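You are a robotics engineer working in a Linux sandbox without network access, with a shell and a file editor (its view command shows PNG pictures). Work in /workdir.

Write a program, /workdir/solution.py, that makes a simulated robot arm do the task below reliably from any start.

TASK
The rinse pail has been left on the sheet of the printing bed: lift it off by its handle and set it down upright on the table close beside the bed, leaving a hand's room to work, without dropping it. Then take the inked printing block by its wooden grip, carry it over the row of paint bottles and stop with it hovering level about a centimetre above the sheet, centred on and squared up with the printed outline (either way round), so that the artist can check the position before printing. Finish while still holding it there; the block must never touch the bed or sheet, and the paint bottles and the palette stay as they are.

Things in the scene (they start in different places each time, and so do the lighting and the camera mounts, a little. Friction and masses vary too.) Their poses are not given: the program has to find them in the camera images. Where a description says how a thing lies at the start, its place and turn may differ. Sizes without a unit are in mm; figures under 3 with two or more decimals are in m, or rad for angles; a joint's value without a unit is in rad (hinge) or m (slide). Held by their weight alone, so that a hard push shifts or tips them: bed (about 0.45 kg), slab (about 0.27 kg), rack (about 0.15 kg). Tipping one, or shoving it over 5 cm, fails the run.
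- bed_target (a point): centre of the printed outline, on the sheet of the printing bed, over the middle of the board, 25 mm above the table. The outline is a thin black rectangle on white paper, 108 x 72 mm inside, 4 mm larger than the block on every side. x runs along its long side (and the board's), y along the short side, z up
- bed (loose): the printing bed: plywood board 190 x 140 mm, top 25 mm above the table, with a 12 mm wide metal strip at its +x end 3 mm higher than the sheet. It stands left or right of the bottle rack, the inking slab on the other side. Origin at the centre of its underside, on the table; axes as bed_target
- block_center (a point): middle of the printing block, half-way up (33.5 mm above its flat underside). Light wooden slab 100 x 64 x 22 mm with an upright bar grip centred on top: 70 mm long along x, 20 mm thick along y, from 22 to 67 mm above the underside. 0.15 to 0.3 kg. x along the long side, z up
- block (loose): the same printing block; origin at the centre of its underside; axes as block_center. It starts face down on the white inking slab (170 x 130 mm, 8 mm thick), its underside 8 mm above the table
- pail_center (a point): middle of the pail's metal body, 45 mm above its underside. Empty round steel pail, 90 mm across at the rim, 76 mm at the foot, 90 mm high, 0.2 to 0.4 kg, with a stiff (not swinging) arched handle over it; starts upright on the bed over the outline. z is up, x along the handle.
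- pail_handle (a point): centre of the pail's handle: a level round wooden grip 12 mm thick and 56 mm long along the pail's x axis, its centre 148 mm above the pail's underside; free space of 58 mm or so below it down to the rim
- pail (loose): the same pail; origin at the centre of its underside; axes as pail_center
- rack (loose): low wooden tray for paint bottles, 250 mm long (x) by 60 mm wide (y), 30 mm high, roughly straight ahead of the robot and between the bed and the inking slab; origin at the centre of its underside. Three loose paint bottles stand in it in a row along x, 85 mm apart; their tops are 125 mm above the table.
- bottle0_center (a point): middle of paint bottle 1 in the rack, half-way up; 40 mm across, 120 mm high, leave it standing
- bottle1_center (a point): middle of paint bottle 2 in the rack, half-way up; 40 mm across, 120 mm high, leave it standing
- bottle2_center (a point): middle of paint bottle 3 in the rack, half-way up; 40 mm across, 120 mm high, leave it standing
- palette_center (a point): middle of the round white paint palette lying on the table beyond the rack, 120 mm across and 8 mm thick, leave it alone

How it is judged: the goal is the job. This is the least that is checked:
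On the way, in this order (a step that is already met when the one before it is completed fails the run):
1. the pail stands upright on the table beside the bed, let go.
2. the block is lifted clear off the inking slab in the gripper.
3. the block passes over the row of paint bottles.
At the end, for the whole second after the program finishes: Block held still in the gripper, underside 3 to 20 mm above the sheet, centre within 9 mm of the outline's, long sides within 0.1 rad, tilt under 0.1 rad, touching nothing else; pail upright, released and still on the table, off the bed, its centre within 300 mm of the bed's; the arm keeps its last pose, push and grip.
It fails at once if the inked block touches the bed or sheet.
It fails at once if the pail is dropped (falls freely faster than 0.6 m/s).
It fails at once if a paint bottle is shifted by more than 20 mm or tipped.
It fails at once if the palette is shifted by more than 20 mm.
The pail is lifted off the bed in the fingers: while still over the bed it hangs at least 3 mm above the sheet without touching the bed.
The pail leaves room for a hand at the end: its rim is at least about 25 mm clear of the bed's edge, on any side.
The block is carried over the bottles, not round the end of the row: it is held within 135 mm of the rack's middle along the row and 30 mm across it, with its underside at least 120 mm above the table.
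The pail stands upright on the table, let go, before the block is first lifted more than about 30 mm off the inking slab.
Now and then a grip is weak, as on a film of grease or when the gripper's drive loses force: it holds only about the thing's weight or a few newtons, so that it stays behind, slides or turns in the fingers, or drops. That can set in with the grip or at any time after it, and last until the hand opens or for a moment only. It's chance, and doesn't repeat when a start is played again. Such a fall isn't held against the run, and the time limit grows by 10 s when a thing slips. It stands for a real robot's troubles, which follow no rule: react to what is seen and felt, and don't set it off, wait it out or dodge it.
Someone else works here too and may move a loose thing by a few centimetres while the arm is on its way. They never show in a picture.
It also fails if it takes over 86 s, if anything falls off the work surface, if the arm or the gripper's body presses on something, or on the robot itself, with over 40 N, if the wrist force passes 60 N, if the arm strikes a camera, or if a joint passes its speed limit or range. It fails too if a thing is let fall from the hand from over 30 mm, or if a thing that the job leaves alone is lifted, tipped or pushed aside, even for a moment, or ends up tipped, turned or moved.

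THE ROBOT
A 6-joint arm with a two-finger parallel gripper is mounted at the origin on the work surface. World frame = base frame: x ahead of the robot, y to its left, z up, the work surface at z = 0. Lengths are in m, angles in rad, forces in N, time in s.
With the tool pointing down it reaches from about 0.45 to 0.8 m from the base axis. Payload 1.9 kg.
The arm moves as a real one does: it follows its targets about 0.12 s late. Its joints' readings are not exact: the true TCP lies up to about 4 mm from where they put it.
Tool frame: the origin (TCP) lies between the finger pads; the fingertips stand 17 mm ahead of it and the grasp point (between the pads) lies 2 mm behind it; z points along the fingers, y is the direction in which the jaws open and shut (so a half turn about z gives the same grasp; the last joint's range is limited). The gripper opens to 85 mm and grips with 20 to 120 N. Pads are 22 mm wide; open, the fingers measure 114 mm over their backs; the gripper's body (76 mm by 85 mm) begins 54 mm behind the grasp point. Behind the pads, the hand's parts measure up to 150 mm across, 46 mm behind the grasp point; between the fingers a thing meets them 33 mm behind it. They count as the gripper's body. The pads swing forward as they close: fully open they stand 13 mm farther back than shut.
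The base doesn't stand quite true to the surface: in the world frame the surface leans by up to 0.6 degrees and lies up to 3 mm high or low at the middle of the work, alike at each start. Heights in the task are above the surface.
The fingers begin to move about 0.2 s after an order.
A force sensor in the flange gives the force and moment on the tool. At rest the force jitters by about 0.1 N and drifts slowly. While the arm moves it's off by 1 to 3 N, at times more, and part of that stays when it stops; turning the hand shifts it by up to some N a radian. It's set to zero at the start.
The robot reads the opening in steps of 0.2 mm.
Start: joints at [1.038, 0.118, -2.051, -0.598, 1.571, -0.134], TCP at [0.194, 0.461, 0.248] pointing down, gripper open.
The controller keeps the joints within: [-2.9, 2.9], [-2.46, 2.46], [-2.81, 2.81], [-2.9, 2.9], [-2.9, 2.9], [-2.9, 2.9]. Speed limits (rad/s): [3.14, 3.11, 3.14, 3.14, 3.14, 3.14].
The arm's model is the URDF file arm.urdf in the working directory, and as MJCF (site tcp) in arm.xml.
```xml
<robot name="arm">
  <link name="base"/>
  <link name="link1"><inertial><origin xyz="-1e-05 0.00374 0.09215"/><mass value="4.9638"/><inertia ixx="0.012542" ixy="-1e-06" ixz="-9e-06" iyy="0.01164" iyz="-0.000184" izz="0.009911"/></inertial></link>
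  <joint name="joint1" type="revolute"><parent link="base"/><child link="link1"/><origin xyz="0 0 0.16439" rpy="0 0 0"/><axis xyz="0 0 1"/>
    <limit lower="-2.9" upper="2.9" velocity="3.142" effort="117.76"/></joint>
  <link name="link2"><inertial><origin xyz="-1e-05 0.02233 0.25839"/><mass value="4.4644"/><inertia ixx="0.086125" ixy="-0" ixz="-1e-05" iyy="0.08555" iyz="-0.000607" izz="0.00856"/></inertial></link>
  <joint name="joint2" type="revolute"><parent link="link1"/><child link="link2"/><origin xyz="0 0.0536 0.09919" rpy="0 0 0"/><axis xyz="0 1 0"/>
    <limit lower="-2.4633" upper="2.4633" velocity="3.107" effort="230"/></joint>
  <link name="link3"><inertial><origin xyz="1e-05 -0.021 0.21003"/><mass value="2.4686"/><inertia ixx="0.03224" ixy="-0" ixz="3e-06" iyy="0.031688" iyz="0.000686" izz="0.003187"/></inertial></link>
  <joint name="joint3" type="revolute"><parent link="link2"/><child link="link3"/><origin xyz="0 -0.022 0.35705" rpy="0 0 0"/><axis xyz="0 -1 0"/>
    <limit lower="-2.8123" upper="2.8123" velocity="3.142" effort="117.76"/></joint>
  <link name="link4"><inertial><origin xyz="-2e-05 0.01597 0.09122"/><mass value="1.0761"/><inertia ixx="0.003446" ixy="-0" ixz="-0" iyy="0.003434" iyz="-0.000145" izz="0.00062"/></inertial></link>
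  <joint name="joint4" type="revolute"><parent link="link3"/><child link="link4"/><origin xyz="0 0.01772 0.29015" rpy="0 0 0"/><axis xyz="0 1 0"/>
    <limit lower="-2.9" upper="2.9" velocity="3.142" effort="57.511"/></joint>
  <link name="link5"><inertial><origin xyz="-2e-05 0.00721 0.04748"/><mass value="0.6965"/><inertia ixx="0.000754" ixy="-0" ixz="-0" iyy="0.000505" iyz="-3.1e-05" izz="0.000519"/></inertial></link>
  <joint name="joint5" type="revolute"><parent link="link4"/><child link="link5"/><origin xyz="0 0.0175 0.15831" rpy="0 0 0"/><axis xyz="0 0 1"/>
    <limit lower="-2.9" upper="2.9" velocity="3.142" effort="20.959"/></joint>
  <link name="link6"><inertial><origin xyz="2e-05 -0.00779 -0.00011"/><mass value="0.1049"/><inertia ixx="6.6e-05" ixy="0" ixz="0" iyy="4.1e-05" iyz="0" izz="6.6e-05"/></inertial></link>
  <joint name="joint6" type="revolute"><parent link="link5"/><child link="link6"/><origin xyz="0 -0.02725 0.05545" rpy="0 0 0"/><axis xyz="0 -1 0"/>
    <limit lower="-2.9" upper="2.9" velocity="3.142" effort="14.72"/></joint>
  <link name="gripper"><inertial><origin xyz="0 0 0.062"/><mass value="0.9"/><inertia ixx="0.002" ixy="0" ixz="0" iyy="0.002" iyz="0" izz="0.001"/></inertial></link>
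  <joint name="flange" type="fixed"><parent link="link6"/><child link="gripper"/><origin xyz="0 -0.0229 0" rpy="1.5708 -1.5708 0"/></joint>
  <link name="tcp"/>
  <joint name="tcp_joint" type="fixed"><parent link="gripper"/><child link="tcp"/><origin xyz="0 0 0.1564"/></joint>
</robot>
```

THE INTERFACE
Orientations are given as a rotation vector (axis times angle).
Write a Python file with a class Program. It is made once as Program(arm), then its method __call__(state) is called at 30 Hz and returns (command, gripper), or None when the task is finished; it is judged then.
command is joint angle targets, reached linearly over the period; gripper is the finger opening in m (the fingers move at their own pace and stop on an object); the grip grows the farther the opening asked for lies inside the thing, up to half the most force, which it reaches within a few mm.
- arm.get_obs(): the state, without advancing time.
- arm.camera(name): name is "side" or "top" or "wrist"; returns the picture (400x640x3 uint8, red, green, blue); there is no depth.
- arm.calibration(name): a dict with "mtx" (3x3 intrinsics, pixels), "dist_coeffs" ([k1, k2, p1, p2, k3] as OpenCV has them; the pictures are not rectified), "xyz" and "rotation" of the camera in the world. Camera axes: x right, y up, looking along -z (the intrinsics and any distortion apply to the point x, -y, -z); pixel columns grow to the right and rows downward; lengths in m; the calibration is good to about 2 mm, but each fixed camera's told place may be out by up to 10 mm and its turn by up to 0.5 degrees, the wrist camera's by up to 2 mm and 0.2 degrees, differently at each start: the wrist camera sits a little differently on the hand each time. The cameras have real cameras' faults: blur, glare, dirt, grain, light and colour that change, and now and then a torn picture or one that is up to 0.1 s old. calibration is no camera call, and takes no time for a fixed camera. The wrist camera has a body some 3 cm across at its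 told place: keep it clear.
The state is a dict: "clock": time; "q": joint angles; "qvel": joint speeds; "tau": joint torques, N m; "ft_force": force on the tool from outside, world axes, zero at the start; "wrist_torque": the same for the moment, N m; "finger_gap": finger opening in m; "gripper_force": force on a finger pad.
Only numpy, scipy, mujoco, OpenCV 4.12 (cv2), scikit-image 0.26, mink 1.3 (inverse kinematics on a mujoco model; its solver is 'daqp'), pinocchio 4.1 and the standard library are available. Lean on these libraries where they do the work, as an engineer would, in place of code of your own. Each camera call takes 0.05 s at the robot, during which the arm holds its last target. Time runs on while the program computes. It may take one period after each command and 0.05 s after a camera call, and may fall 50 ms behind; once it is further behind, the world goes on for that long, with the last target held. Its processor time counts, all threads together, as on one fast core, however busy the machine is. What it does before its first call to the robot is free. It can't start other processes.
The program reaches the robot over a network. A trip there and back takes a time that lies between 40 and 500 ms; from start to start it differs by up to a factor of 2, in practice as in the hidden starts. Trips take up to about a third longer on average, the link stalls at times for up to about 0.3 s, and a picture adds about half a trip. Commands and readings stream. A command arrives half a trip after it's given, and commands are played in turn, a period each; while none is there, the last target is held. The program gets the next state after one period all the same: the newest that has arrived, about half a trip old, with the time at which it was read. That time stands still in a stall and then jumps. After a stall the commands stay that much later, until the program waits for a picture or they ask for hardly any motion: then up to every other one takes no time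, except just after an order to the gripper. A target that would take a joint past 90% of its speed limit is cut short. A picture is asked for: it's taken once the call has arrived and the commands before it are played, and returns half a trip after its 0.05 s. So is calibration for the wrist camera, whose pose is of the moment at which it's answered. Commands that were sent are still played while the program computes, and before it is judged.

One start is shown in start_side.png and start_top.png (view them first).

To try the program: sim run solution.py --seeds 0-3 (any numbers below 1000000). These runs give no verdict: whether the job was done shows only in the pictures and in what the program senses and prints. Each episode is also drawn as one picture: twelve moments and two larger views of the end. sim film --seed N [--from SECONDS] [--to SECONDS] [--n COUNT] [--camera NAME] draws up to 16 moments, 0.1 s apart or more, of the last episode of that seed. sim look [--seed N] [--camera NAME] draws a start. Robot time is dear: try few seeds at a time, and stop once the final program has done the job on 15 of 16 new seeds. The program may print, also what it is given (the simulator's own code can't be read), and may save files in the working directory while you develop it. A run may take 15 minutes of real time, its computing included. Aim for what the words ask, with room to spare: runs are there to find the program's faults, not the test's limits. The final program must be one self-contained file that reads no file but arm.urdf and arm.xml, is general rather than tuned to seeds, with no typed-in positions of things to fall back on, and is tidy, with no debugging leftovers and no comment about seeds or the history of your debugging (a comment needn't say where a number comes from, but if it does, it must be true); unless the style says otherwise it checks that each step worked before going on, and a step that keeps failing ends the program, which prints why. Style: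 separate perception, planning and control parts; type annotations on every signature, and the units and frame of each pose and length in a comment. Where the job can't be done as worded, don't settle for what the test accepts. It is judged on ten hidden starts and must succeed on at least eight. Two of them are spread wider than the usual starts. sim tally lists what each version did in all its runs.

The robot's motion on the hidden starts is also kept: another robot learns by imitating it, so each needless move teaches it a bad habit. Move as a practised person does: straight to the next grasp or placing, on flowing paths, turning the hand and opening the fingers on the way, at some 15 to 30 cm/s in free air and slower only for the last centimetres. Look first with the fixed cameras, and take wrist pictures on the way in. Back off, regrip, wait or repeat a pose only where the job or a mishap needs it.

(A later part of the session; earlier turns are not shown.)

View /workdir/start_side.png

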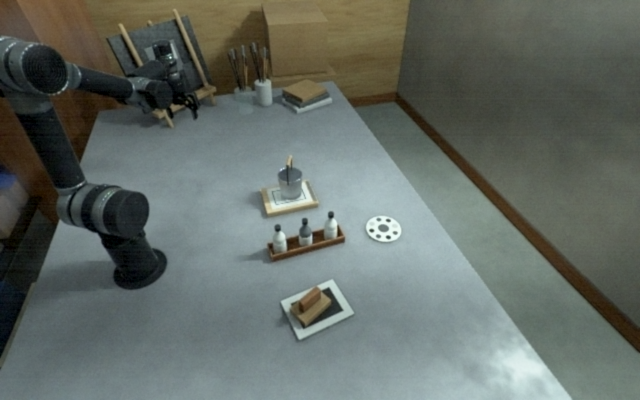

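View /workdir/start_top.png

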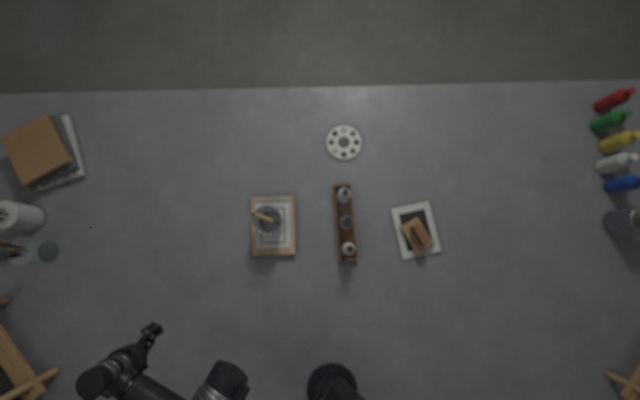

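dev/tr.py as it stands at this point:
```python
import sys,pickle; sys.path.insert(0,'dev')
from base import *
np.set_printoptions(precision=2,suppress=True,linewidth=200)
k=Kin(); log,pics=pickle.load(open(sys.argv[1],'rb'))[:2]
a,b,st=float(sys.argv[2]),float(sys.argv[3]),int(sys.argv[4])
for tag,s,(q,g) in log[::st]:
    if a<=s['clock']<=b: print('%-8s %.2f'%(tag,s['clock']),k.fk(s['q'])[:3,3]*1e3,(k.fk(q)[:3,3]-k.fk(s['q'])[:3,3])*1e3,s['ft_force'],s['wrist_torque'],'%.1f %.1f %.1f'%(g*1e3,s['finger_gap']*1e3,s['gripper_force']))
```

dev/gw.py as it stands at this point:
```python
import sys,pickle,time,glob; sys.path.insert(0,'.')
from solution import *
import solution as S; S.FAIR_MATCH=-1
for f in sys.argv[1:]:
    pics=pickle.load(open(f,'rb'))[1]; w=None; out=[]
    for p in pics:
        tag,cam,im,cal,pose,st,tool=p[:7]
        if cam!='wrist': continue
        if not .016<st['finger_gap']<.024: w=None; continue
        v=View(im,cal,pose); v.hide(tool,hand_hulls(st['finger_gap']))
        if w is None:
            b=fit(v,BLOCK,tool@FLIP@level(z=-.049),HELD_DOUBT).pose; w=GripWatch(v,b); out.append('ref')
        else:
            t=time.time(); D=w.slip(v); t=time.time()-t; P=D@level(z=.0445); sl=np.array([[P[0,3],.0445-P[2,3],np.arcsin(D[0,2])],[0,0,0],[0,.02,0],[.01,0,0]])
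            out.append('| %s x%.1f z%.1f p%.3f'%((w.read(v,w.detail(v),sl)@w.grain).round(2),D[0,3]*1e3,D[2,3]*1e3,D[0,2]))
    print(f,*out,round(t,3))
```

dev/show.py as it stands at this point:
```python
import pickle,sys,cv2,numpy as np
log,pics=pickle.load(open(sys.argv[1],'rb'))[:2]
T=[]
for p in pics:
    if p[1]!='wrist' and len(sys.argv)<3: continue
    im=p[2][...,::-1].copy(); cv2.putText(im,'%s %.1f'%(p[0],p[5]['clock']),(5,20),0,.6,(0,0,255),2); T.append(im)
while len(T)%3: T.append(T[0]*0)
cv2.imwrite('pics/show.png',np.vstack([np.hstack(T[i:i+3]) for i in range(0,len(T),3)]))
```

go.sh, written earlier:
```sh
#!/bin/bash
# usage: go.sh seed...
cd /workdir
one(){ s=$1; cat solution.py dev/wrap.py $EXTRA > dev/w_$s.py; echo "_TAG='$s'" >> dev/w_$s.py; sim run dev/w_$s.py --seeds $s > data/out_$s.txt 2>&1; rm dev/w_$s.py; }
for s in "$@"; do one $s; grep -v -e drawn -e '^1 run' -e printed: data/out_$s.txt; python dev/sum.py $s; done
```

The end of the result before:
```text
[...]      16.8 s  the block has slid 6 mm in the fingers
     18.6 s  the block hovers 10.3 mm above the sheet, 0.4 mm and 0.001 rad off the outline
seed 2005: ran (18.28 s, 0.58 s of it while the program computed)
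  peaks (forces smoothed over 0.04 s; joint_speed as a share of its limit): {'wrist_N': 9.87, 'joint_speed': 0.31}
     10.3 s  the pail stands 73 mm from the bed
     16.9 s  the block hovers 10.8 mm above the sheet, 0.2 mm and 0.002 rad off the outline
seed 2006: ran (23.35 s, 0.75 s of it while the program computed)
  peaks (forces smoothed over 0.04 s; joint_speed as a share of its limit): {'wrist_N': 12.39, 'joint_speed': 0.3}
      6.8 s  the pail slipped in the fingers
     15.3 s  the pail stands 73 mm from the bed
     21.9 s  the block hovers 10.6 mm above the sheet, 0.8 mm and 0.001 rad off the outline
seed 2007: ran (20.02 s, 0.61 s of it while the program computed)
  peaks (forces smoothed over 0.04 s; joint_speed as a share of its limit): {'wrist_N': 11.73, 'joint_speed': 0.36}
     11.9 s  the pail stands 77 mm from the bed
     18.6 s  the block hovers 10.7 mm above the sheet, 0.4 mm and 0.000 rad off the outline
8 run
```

```bash
cd /workdir; cat > dev/ends.py <<'E'
import sys,re,cv2,numpy as np
T=[]
for f in re.findall(r'/workdir/pics/film\S+png',open(sys.argv[1]).read()):
    im=cv2.imread(f)[675:]; im=cv2.resize(im,None,fx=.8,fy=.8,interpolation=cv2.INTER_AREA); cv2.putText(im,f[-8:-4],(10,40),0,.8,(0,0,255),2); T.append(im)
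cv2.imwrite('pics/ends.png',np.vstack([np.hstack(T[i:i+2]) for i in range(0,len(T),2)]))
E
python dev/ends.py data/final_a.txt; dev/go.sh 2000 2003 2006 | grep -v FITS; python dev/tr.py data/run_101.pkl 6.1 8.3 3
```

View /workdir/pics/ends.png

```text
seed 2000: ran (19.81 s, 0.7 s of it while the program computed)
  peaks (forces smoothed over 0.04 s; joint_speed as a share of its limit): {'wrist_N': 11.96, 'joint_speed': 0.32}
     11.4 s  the pail stands 74 mm from the bed
     16.6 s  the block has slid 3 mm in the fingers
     18.4 s  the block hovers 9.8 mm above the sheet, 0.3 mm and 0.000 rad off the outline
seed 2003: ran (19.42 s, 0.64 s of it while the program computed)
  peaks (forces smoothed over 0.04 s; joint_speed as a share of its limit): {'wrist_N': 9.26, 'joint_speed': 0.34}
     11.5 s  the pail stands 76 mm from the bed
     18.0 s  the block hovers 10.5 mm above the sheet, 0.4 mm and 0.001 rad off the outline
seed 2006: ran (18.63 s, 0.71 s of it while the program computed)
  peaks (forces smoothed over 0.04 s; joint_speed as a share of its limit): {'wrist_N': 12.4, 'joint_speed': 0.3}
     10.6 s  the pail stands 72 mm from the bed
     17.2 s  the block hovers 10.8 mm above the sheet, 0.8 mm and 0.001 rad off the outline
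         6.14 [ 482.1  -305.19  161.6 ] [-0.17  0.12 -0.2 ] [ 6.12 -5.4   0.71] [0.08 0.11 0.27] 0.0 24.9 0.0
         6.24 [ 482.07 -305.11  161.58] [-0.14  0.05 -0.18] [ 8.18 -4.28  5.06] [ 0.27 -0.18  0.27] 0.0 10.4 55.5
         6.34 [ 482.11 -305.18  161.62] [-0.18  0.11  0.13] [ 7.17 -4.98  1.21] [ 0.2  -0.    0.27] 0.0 10.2 58.3
         6.44 [ 482.11 -305.17  161.62] [-0.17  0.05  4.28] [ 6.88 -5.09  1.32] [ 0.19 -0.    0.27] 0.0 10.2 58.3
         6.54 [ 482.09 -305.18  161.6 ] [ 0.1  -2.19 12.13] [ 6.82 -5.63 -0.74] [0.12 0.04 0.27] 0.0 11.5 11.1
         6.64 [ 481.04 -304.36  161.74] [ 1.29 -4.27 15.44] [ 6.71 -5.48 -0.85] [0.1  0.   0.28] 0.0 11.7 7.2
         6.74 [ 480.41 -305.24  167.68] [ 1.84 -2.67  9.33] [ 6.51 -4.81 -1.11] [0.17 0.08 0.29] 0.0 11.7 6.5
         6.84 [ 482.2  -308.21  175.83] [-0.18  2.27 -1.92] [ 7.48 -5.08  0.82] [0.15 0.05 0.3 ] 0.0 11.7 5.7
         6.94 [ 482.49 -308.62  177.52] [-0.53  3.3  -7.91] [ 6.7  -5.36 -0.37] [0.17 0.05 0.28] 0.0 11.7 5.6
         7.04 [ 482.2  -308.38  177.08] [ -0.26   3.22 -10.42] [ 6.89 -5.38  0.84] [ 0.17 -0.01  0.27] 0.0 11.5 6.9
         7.14 [ 481.75 -308.01  173.96] [ 0.18  2.91 -9.3 ] [ 6.77 -5.21  1.62] [ 0.17 -0.03  0.28] 0.0 11.5 7.3
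         7.24 [ 481.01 -307.31  168.85] [ 0.92  2.23 -5.72] [ 7.3  -5.41  1.02] [ 0.16 -0.02  0.28] 0.0 11.5 8.0
         7.34 [ 481.13 -306.57  165.62] [ 0.8  1.5 -4. ] [ 6.58 -4.91  1.11] [ 0.14 -0.02  0.27] 0.0 11.5 8.4
         7.44 [ 481.52 -305.98  163.82] [ 0.41  0.92 -3.7 ] [ 6.79 -5.36  1.  ] [ 0.14 -0.01  0.27] 0.0 11.5 8.6
         7.54 [ 481.78 -305.56  162.28] [ 0.15  0.5  -3.65] [ 7.05 -4.86  0.79] [ 0.14 -0.02  0.26] 0.0 11.7 7.3
         7.64 [ 481.87 -305.27  160.63] [ 0.06  0.21 -3.51] [ 6.55 -5.2   1.24] [ 0.15 -0.    0.25] 0.0 11.7 7.1
         7.74 [ 481.92 -305.13  159.03] [ 0.01  0.06 -3.4 ] [ 7.21 -5.23  1.  ] [ 0.14 -0.    0.28] 0.0 11.7 7.1
         7.84 [ 481.93 -305.07  157.47] [-0.    0.   -2.96] [ 7.34 -4.74  1.45] [0.12 0.01 0.28] 0.0 11.7 7.1
         7.94 [ 481.94 -305.05  155.96] [-0.02 -0.02 -0.  ] [ 7.11 -5.13  1.22] [0.14 0.01 0.28] 0.0 11.7 7.1
         8.04 [ 481.89 -305.    154.65] [ 0.04 -0.06  1.32] [ 7.   -4.75  1.17] [ 0.13 -0.01  0.27] 85.0 11.7 7.1
         8.14 [ 481.85 -304.97  154.4 ] [ 0.08 -0.09  1.57] [ 6.89 -5.42  0.79] [0.12 0.03 0.27] 85.0 11.7 7.0
         8.24 [ 481.85 -304.97  154.39] [ 0.08 -0.09  1.57] [ 7.07 -5.39  0.65] [0.11 0.03 0.27] 85.0 11.7 7.0
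```

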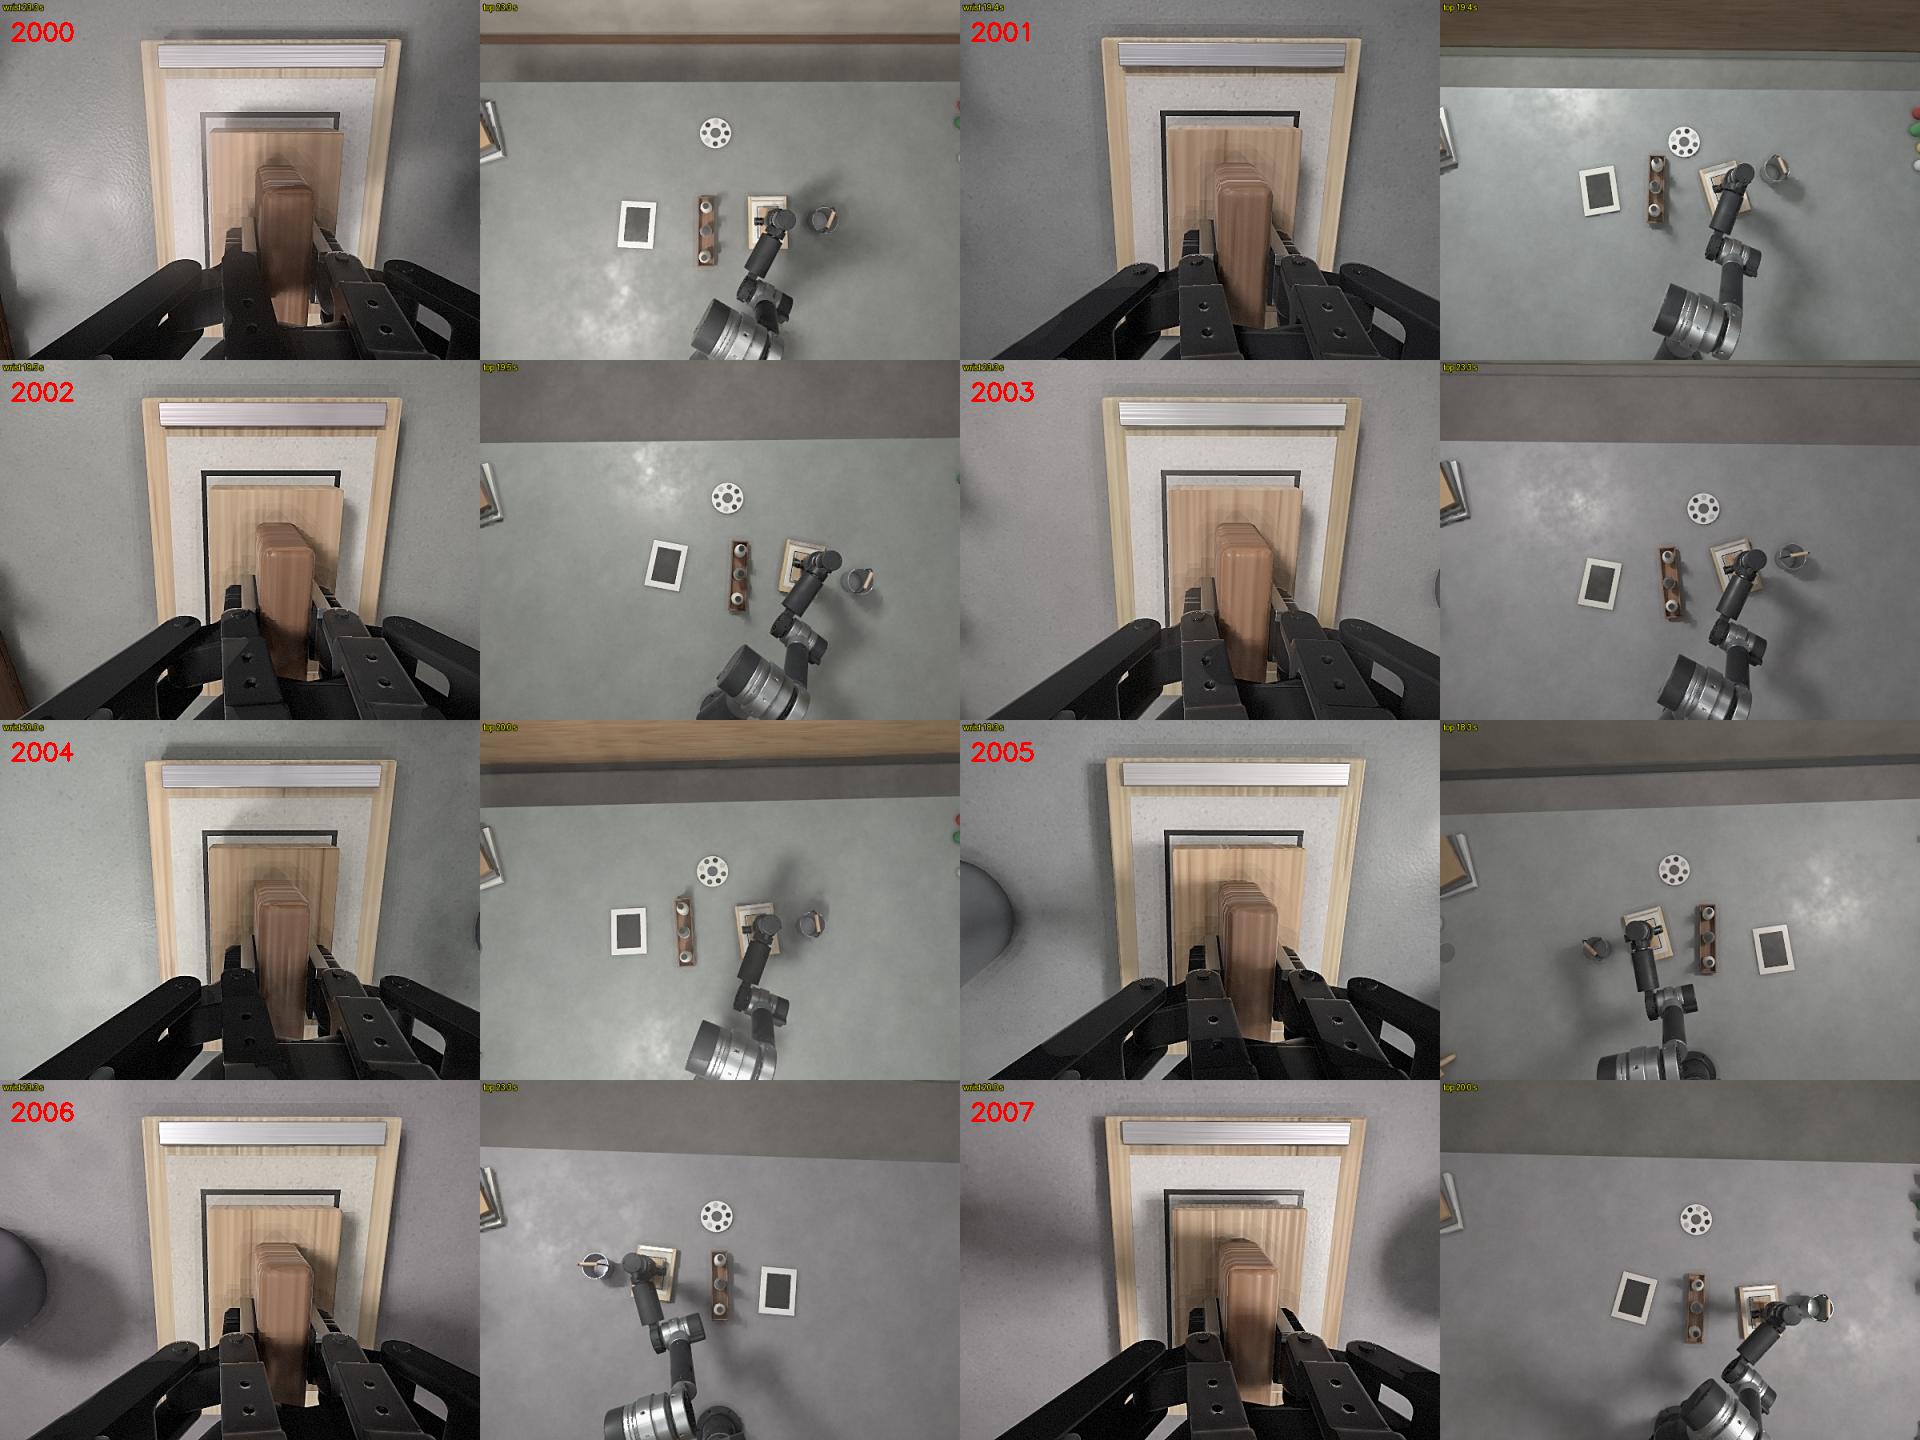

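```bash
cd /workdir; sim run solution.py --seeds 2008-2015 | tee data/final_b.txt | grep -v -e drawn -e printed:; python dev/ends.py data/final_b.txt; md5sum solution.py; sim tally solution.py
```

View /workdir/pics/ends.png

```text
seed 2008: ran (20.31 s, 0.62 s of it while the program computed)
  peaks (forces smoothed over 0.04 s; joint_speed as a share of its limit): {'wrist_N': 11.6, 'joint_speed': 0.32}
     12.0 s  the pail stands 74 mm from the bed
     18.9 s  the block hovers 10.1 mm above the sheet, 0.8 mm and 0.000 rad off the outline
seed 2009: ran (46.48 s, 0.47 s of it while the program computed)
  peaks (forces smoothed over 0.04 s; joint_speed as a share of its limit): {'wrist_N': 25.48, 'joint_speed': 0.35}
     10.2 s  the pail stands 70 mm from the bed
     15.7 s  the block is badly held: putting it back for a new grip
     25.9 s  the block is badly held: putting it back for a new grip
     36.0 s  the block is badly held: putting it back for a new grip
     43.0 s  the block is badly held: putting it back for a new grip
     45.1 s  giving up: cannot keep hold of the block
seed 2010: ran (24.67 s, 0.77 s of it while the program computed)
  peaks (forces smoothed over 0.04 s; joint_speed as a share of its limit): {'wrist_N': 9.89, 'joint_speed': 0.36}
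      7.0 s  the pail slipped in the fingers
     15.7 s  the pail stands 73 mm from the bed
     21.4 s  the block has slid 6 mm in the fingers
     23.3 s  the block hovers 8.4 mm above the sheet, 0.4 mm and 0.001 rad off the outline
seed 2011: ran (20.42 s, 0.69 s of it while the program computed)
  peaks (forces smoothed over 0.04 s; joint_speed as a share of its limit): {'wrist_N': 12.06, 'joint_speed': 0.29}
     11.9 s  the pail stands 68 mm from the bed
     17.3 s  the block has slid 7 mm in the fingers
     19.0 s  the block hovers 10.3 mm above the sheet, 0.6 mm and 0.001 rad off the outline
seed 2012: ran (18.37 s, 0.59 s of it while the program computed)
  peaks (forces smoothed over 0.04 s; joint_speed as a share of its limit): {'wrist_N': 13.82, 'joint_speed': 0.29}
     10.4 s  the pail stands 73 mm from the bed
     17.0 s  the block hovers 10.2 mm above the sheet, 1.1 mm and 0.002 rad off the outline
seed 2013: ran (23.42 s, 0.59 s of it while the program computed)
  peaks (forces smoothed over 0.04 s; joint_speed as a share of its limit): {'wrist_N': 7.31, 'joint_speed': 0.29}
     11.4 s  the pail stands 67 mm from the bed
     13.7 s  the block is badly held: putting it back for a new grip
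     22.0 s  the block hovers 10.8 mm above the sheet, 0.3 mm and 0.000 rad off the outline
seed 2014: ran (18.77 s, 0.61 s of it while the program computed)
  peaks (forces smoothed over 0.04 s; joint_speed as a share of its limit): {'wrist_N': 11.36, 'joint_speed': 0.21}
     10.8 s  the pail stands 68 mm from the bed
     17.4 s  the block hovers 10.2 mm above the sheet, 0.8 mm and 0.001 rad off the outline
seed 2015: ran (19.94 s, 0.61 s of it while the program computed)
  peaks (forces smoothed over 0.04 s; joint_speed as a share of its limit): {'wrist_N': 10.55, 'joint_speed': 0.26}
     11.9 s  the pail stands 74 mm from the bed
     18.6 s  the block hovers 10.1 mm above the sheet, 0.7 mm and 0.001 rad off the outline
8 run
8e23f3042b084f40f2e562c431118ab8  solution.py
versions 1-24: 42 runs
version 25, dev/w_100.py: 1 runs, on seeds 100; peak wrist force 11 N, highest fall 0 mm, largest shift of a thing to be left alone 0 mm
version 26, dev/w_101.py: 1 runs, on seeds 101; peak wrist force 12 N, highest fall 0 mm, largest shift of a thing to be left alone 0 mm
version 27, dev/w_102.py: 1 runs, on seeds 102; peak wrist force 10 N, highest fall 0 mm, largest shift of a thing to be left alone 0 mm
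version 28, dev/w_103.py: 1 runs, on seeds 103; peak wrist force 11 N, highest fall 0 mm, largest shift of a thing to be left alone 0 mm
version 29, dev/w_104.py: 1 runs, on seeds 104; peak wrist force 12 N, highest fall 0 mm, largest shift of a thing to be left alone 0 mm
version 30, dev/w_105.py: 1 runs, on seeds 105; peak wrist force 9 N, highest fall 0 mm, largest shift of a thing to be left alone 0 mm
version 31, dev/w_102.py: 1 runs, on seeds 102; peak wrist force 19 N, highest fall 0 mm, largest shift of a thing to be left alone 0 mm
version 32, dev/w_103.py: 1 runs, on seeds 103; peak wrist force 11 N, highest fall 0 mm, largest shift of a thing to be left alone 0 mm
version 33, solution.py as it stands: 16 runs, on seeds 2000-2015; peak wrist force 26 N, highest fall 0 mm, largest shift of a thing to be left alone 0 mm
version 34, dev/w_2000.py: 1 runs, on seeds 2000; peak wrist force 12 N, highest fall 0 mm, largest shift of a thing to be left alone 0 mm
version 35, dev/w_2003.py: 1 runs, on seeds 2003; peak wrist force 9 N, highest fall 0 mm, largest shift of a thing to be left alone 0 mm
version 36, dev/w_2006.py: 1 runs, on seeds 2006; peak wrist force 12 N, highest fall 0 mm, largest shift of a thing to be left alone 0 mm
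```

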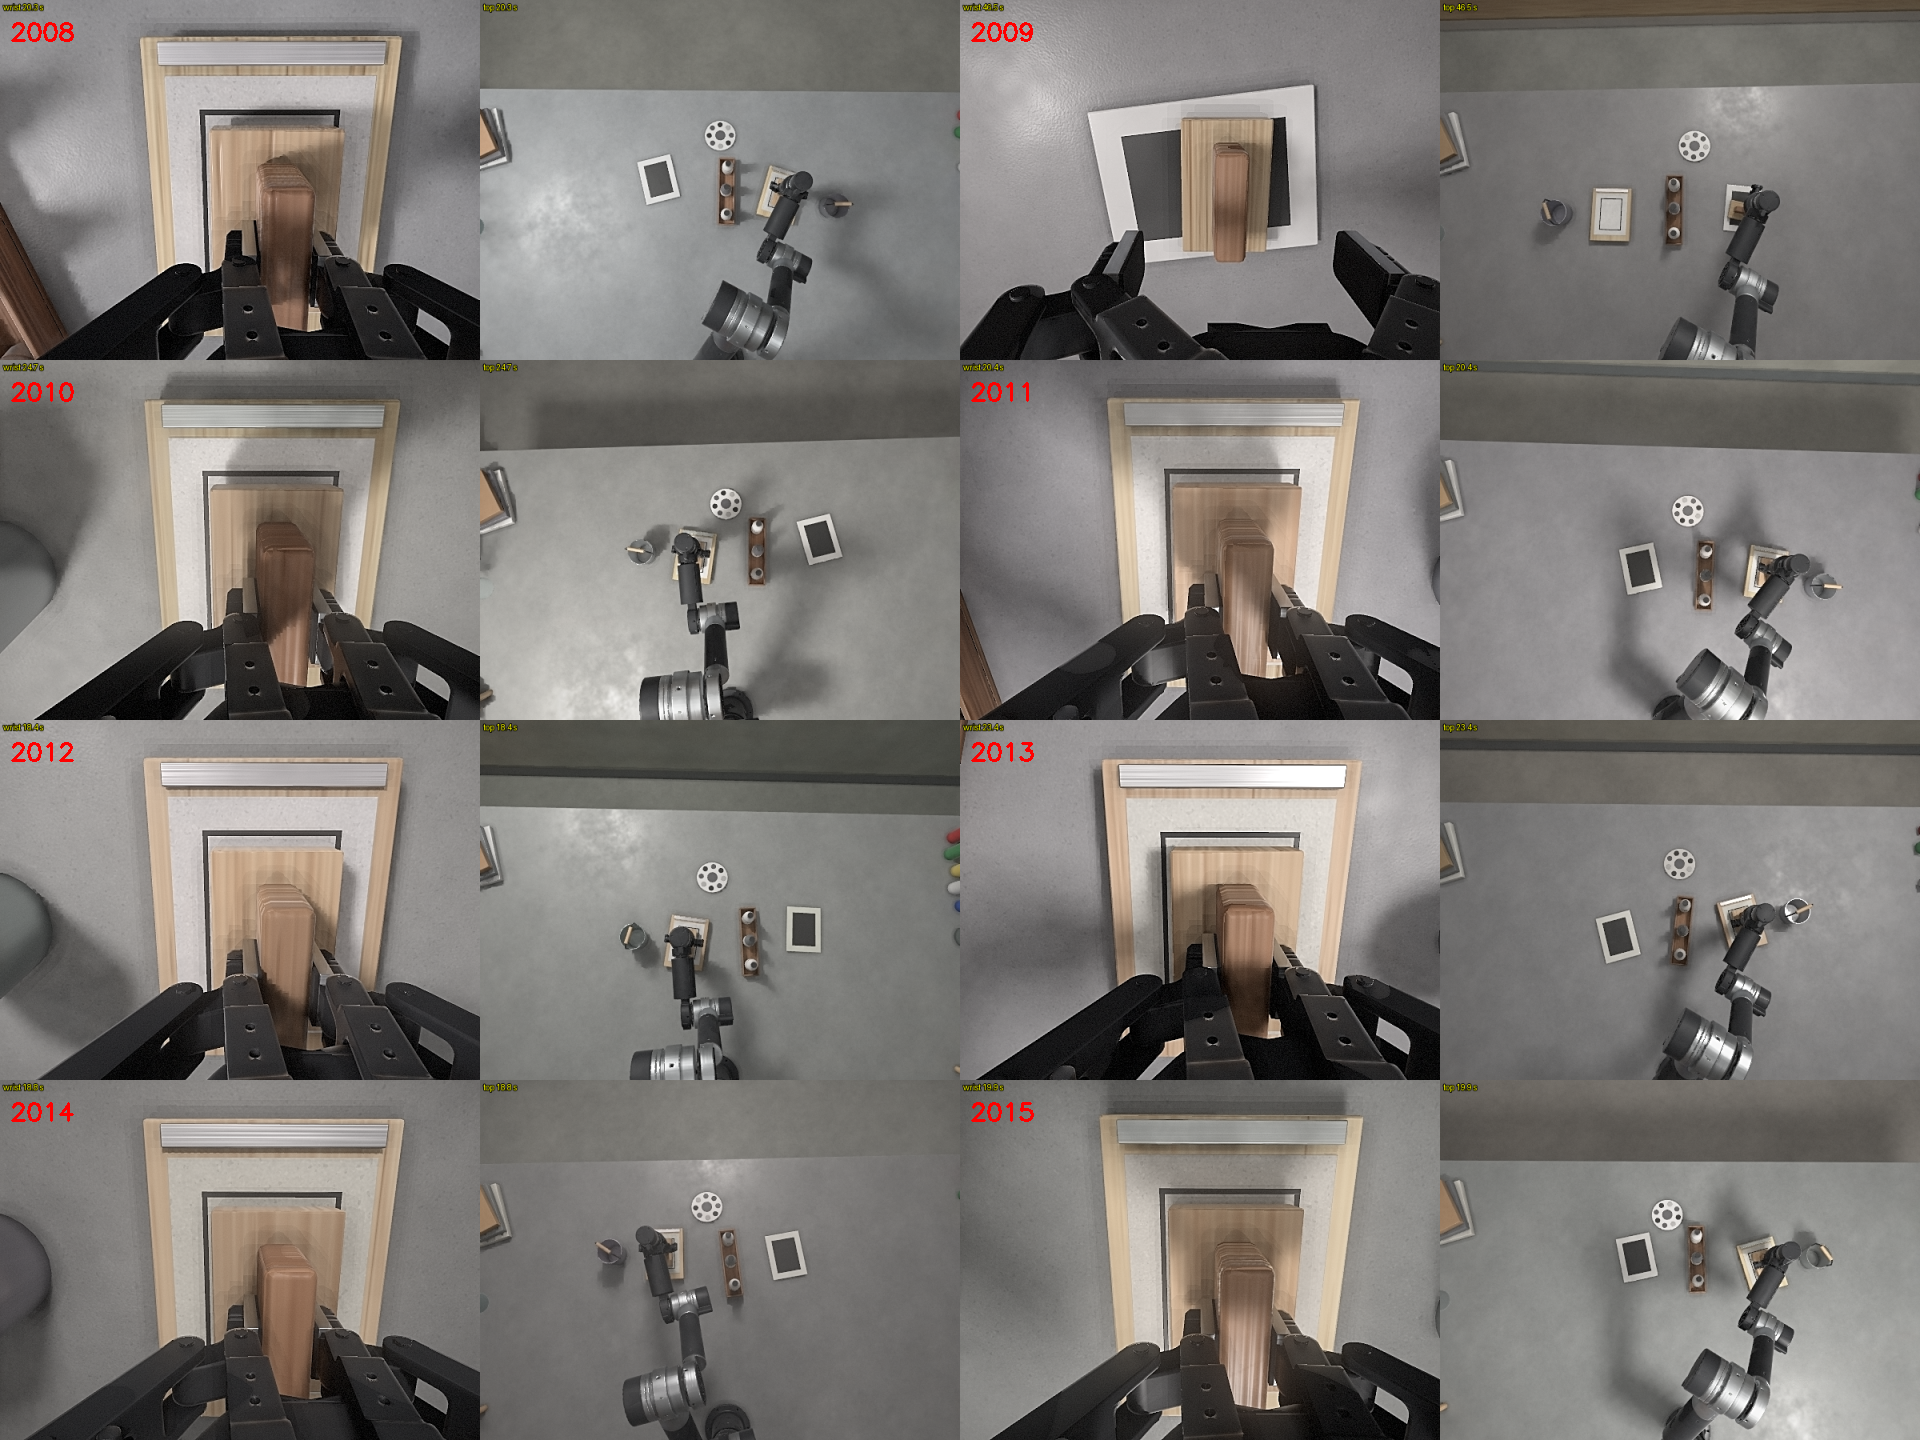

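```bash
cd /workdir; cp $(grep -o '/workdir/pics/film\S*2009.png' data/final_b.txt) pics/f2009.png; dev/go.sh 2009; python dev/gw.py data/run_2009.pkl; python dev/show.py data/run_2009.pkl
```

View /workdir/pics/show.png

View /workdir/pics/f2009.png

```text
seed 2009: ran (46.64 s, 0.54 s of it while the program computed)
  peaks (forces smoothed over 0.04 s; joint_speed as a share of its limit): {'wrist_N': 26.09, 'joint_speed': 0.35}
     10.2 s  the pail stands 70 mm from the bed
     15.7 s  the block is badly held: putting it back for a new grip
     22.7 s  the block is badly held: putting it back for a new grip
     30.1 s  the block is badly held: putting it back for a new grip
     40.2 s  the block is badly held: putting it back for a new grip
     45.2 s  giving up: cannot keep hold of the block
    FITS 2:pail 0.67 (-5 -14 z15.8) 2:bed 1.00 (4 -11 z-7.7) 4:block 0.91 (3 -9 z2.9) 5:held 0.92 [-0.7 -1.0 0.7 p0.00] 8:block 0.86 (3 -9 z3.8) 9:held 0.89 [-0.4 -1.0 -0.5 p0.00] 10:block 0.85 (2 -9 z3.5) 11:held 0.94 [0.1 -1.0 -0.3 p0.00] 14:block 0.85 (2 -10 z3.8) 15:held 0.92 [-0.2 -1.0 -0.6 p0.00] 18:block 0.87 (3 -9 z3.9)
    weak force at [4.3917, 4.425, 22.575] .. [23.475, 23.5083, 23.5417] 32
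data/run_2009.pkl ref | [0.33 0.33 0.05 0.07] x0.0 z0.0 p0.000 | [0.34 0.34 0.05 0.2 ] x0.0 z0.0 p0.000 ref ref | [0.37 0.37 0.01 0.19] x0.0 z0.0 p0.000 | [0.38 0.38 0.01 0.16] x0.0 z0.0 p0.000 ref | [0.38 0.38 0.01 0.09] x0.0 z0.0 p0.000 | [0.39 0.39 0.01 0.15] x0.0 z0.0 p0.000 0.022
```

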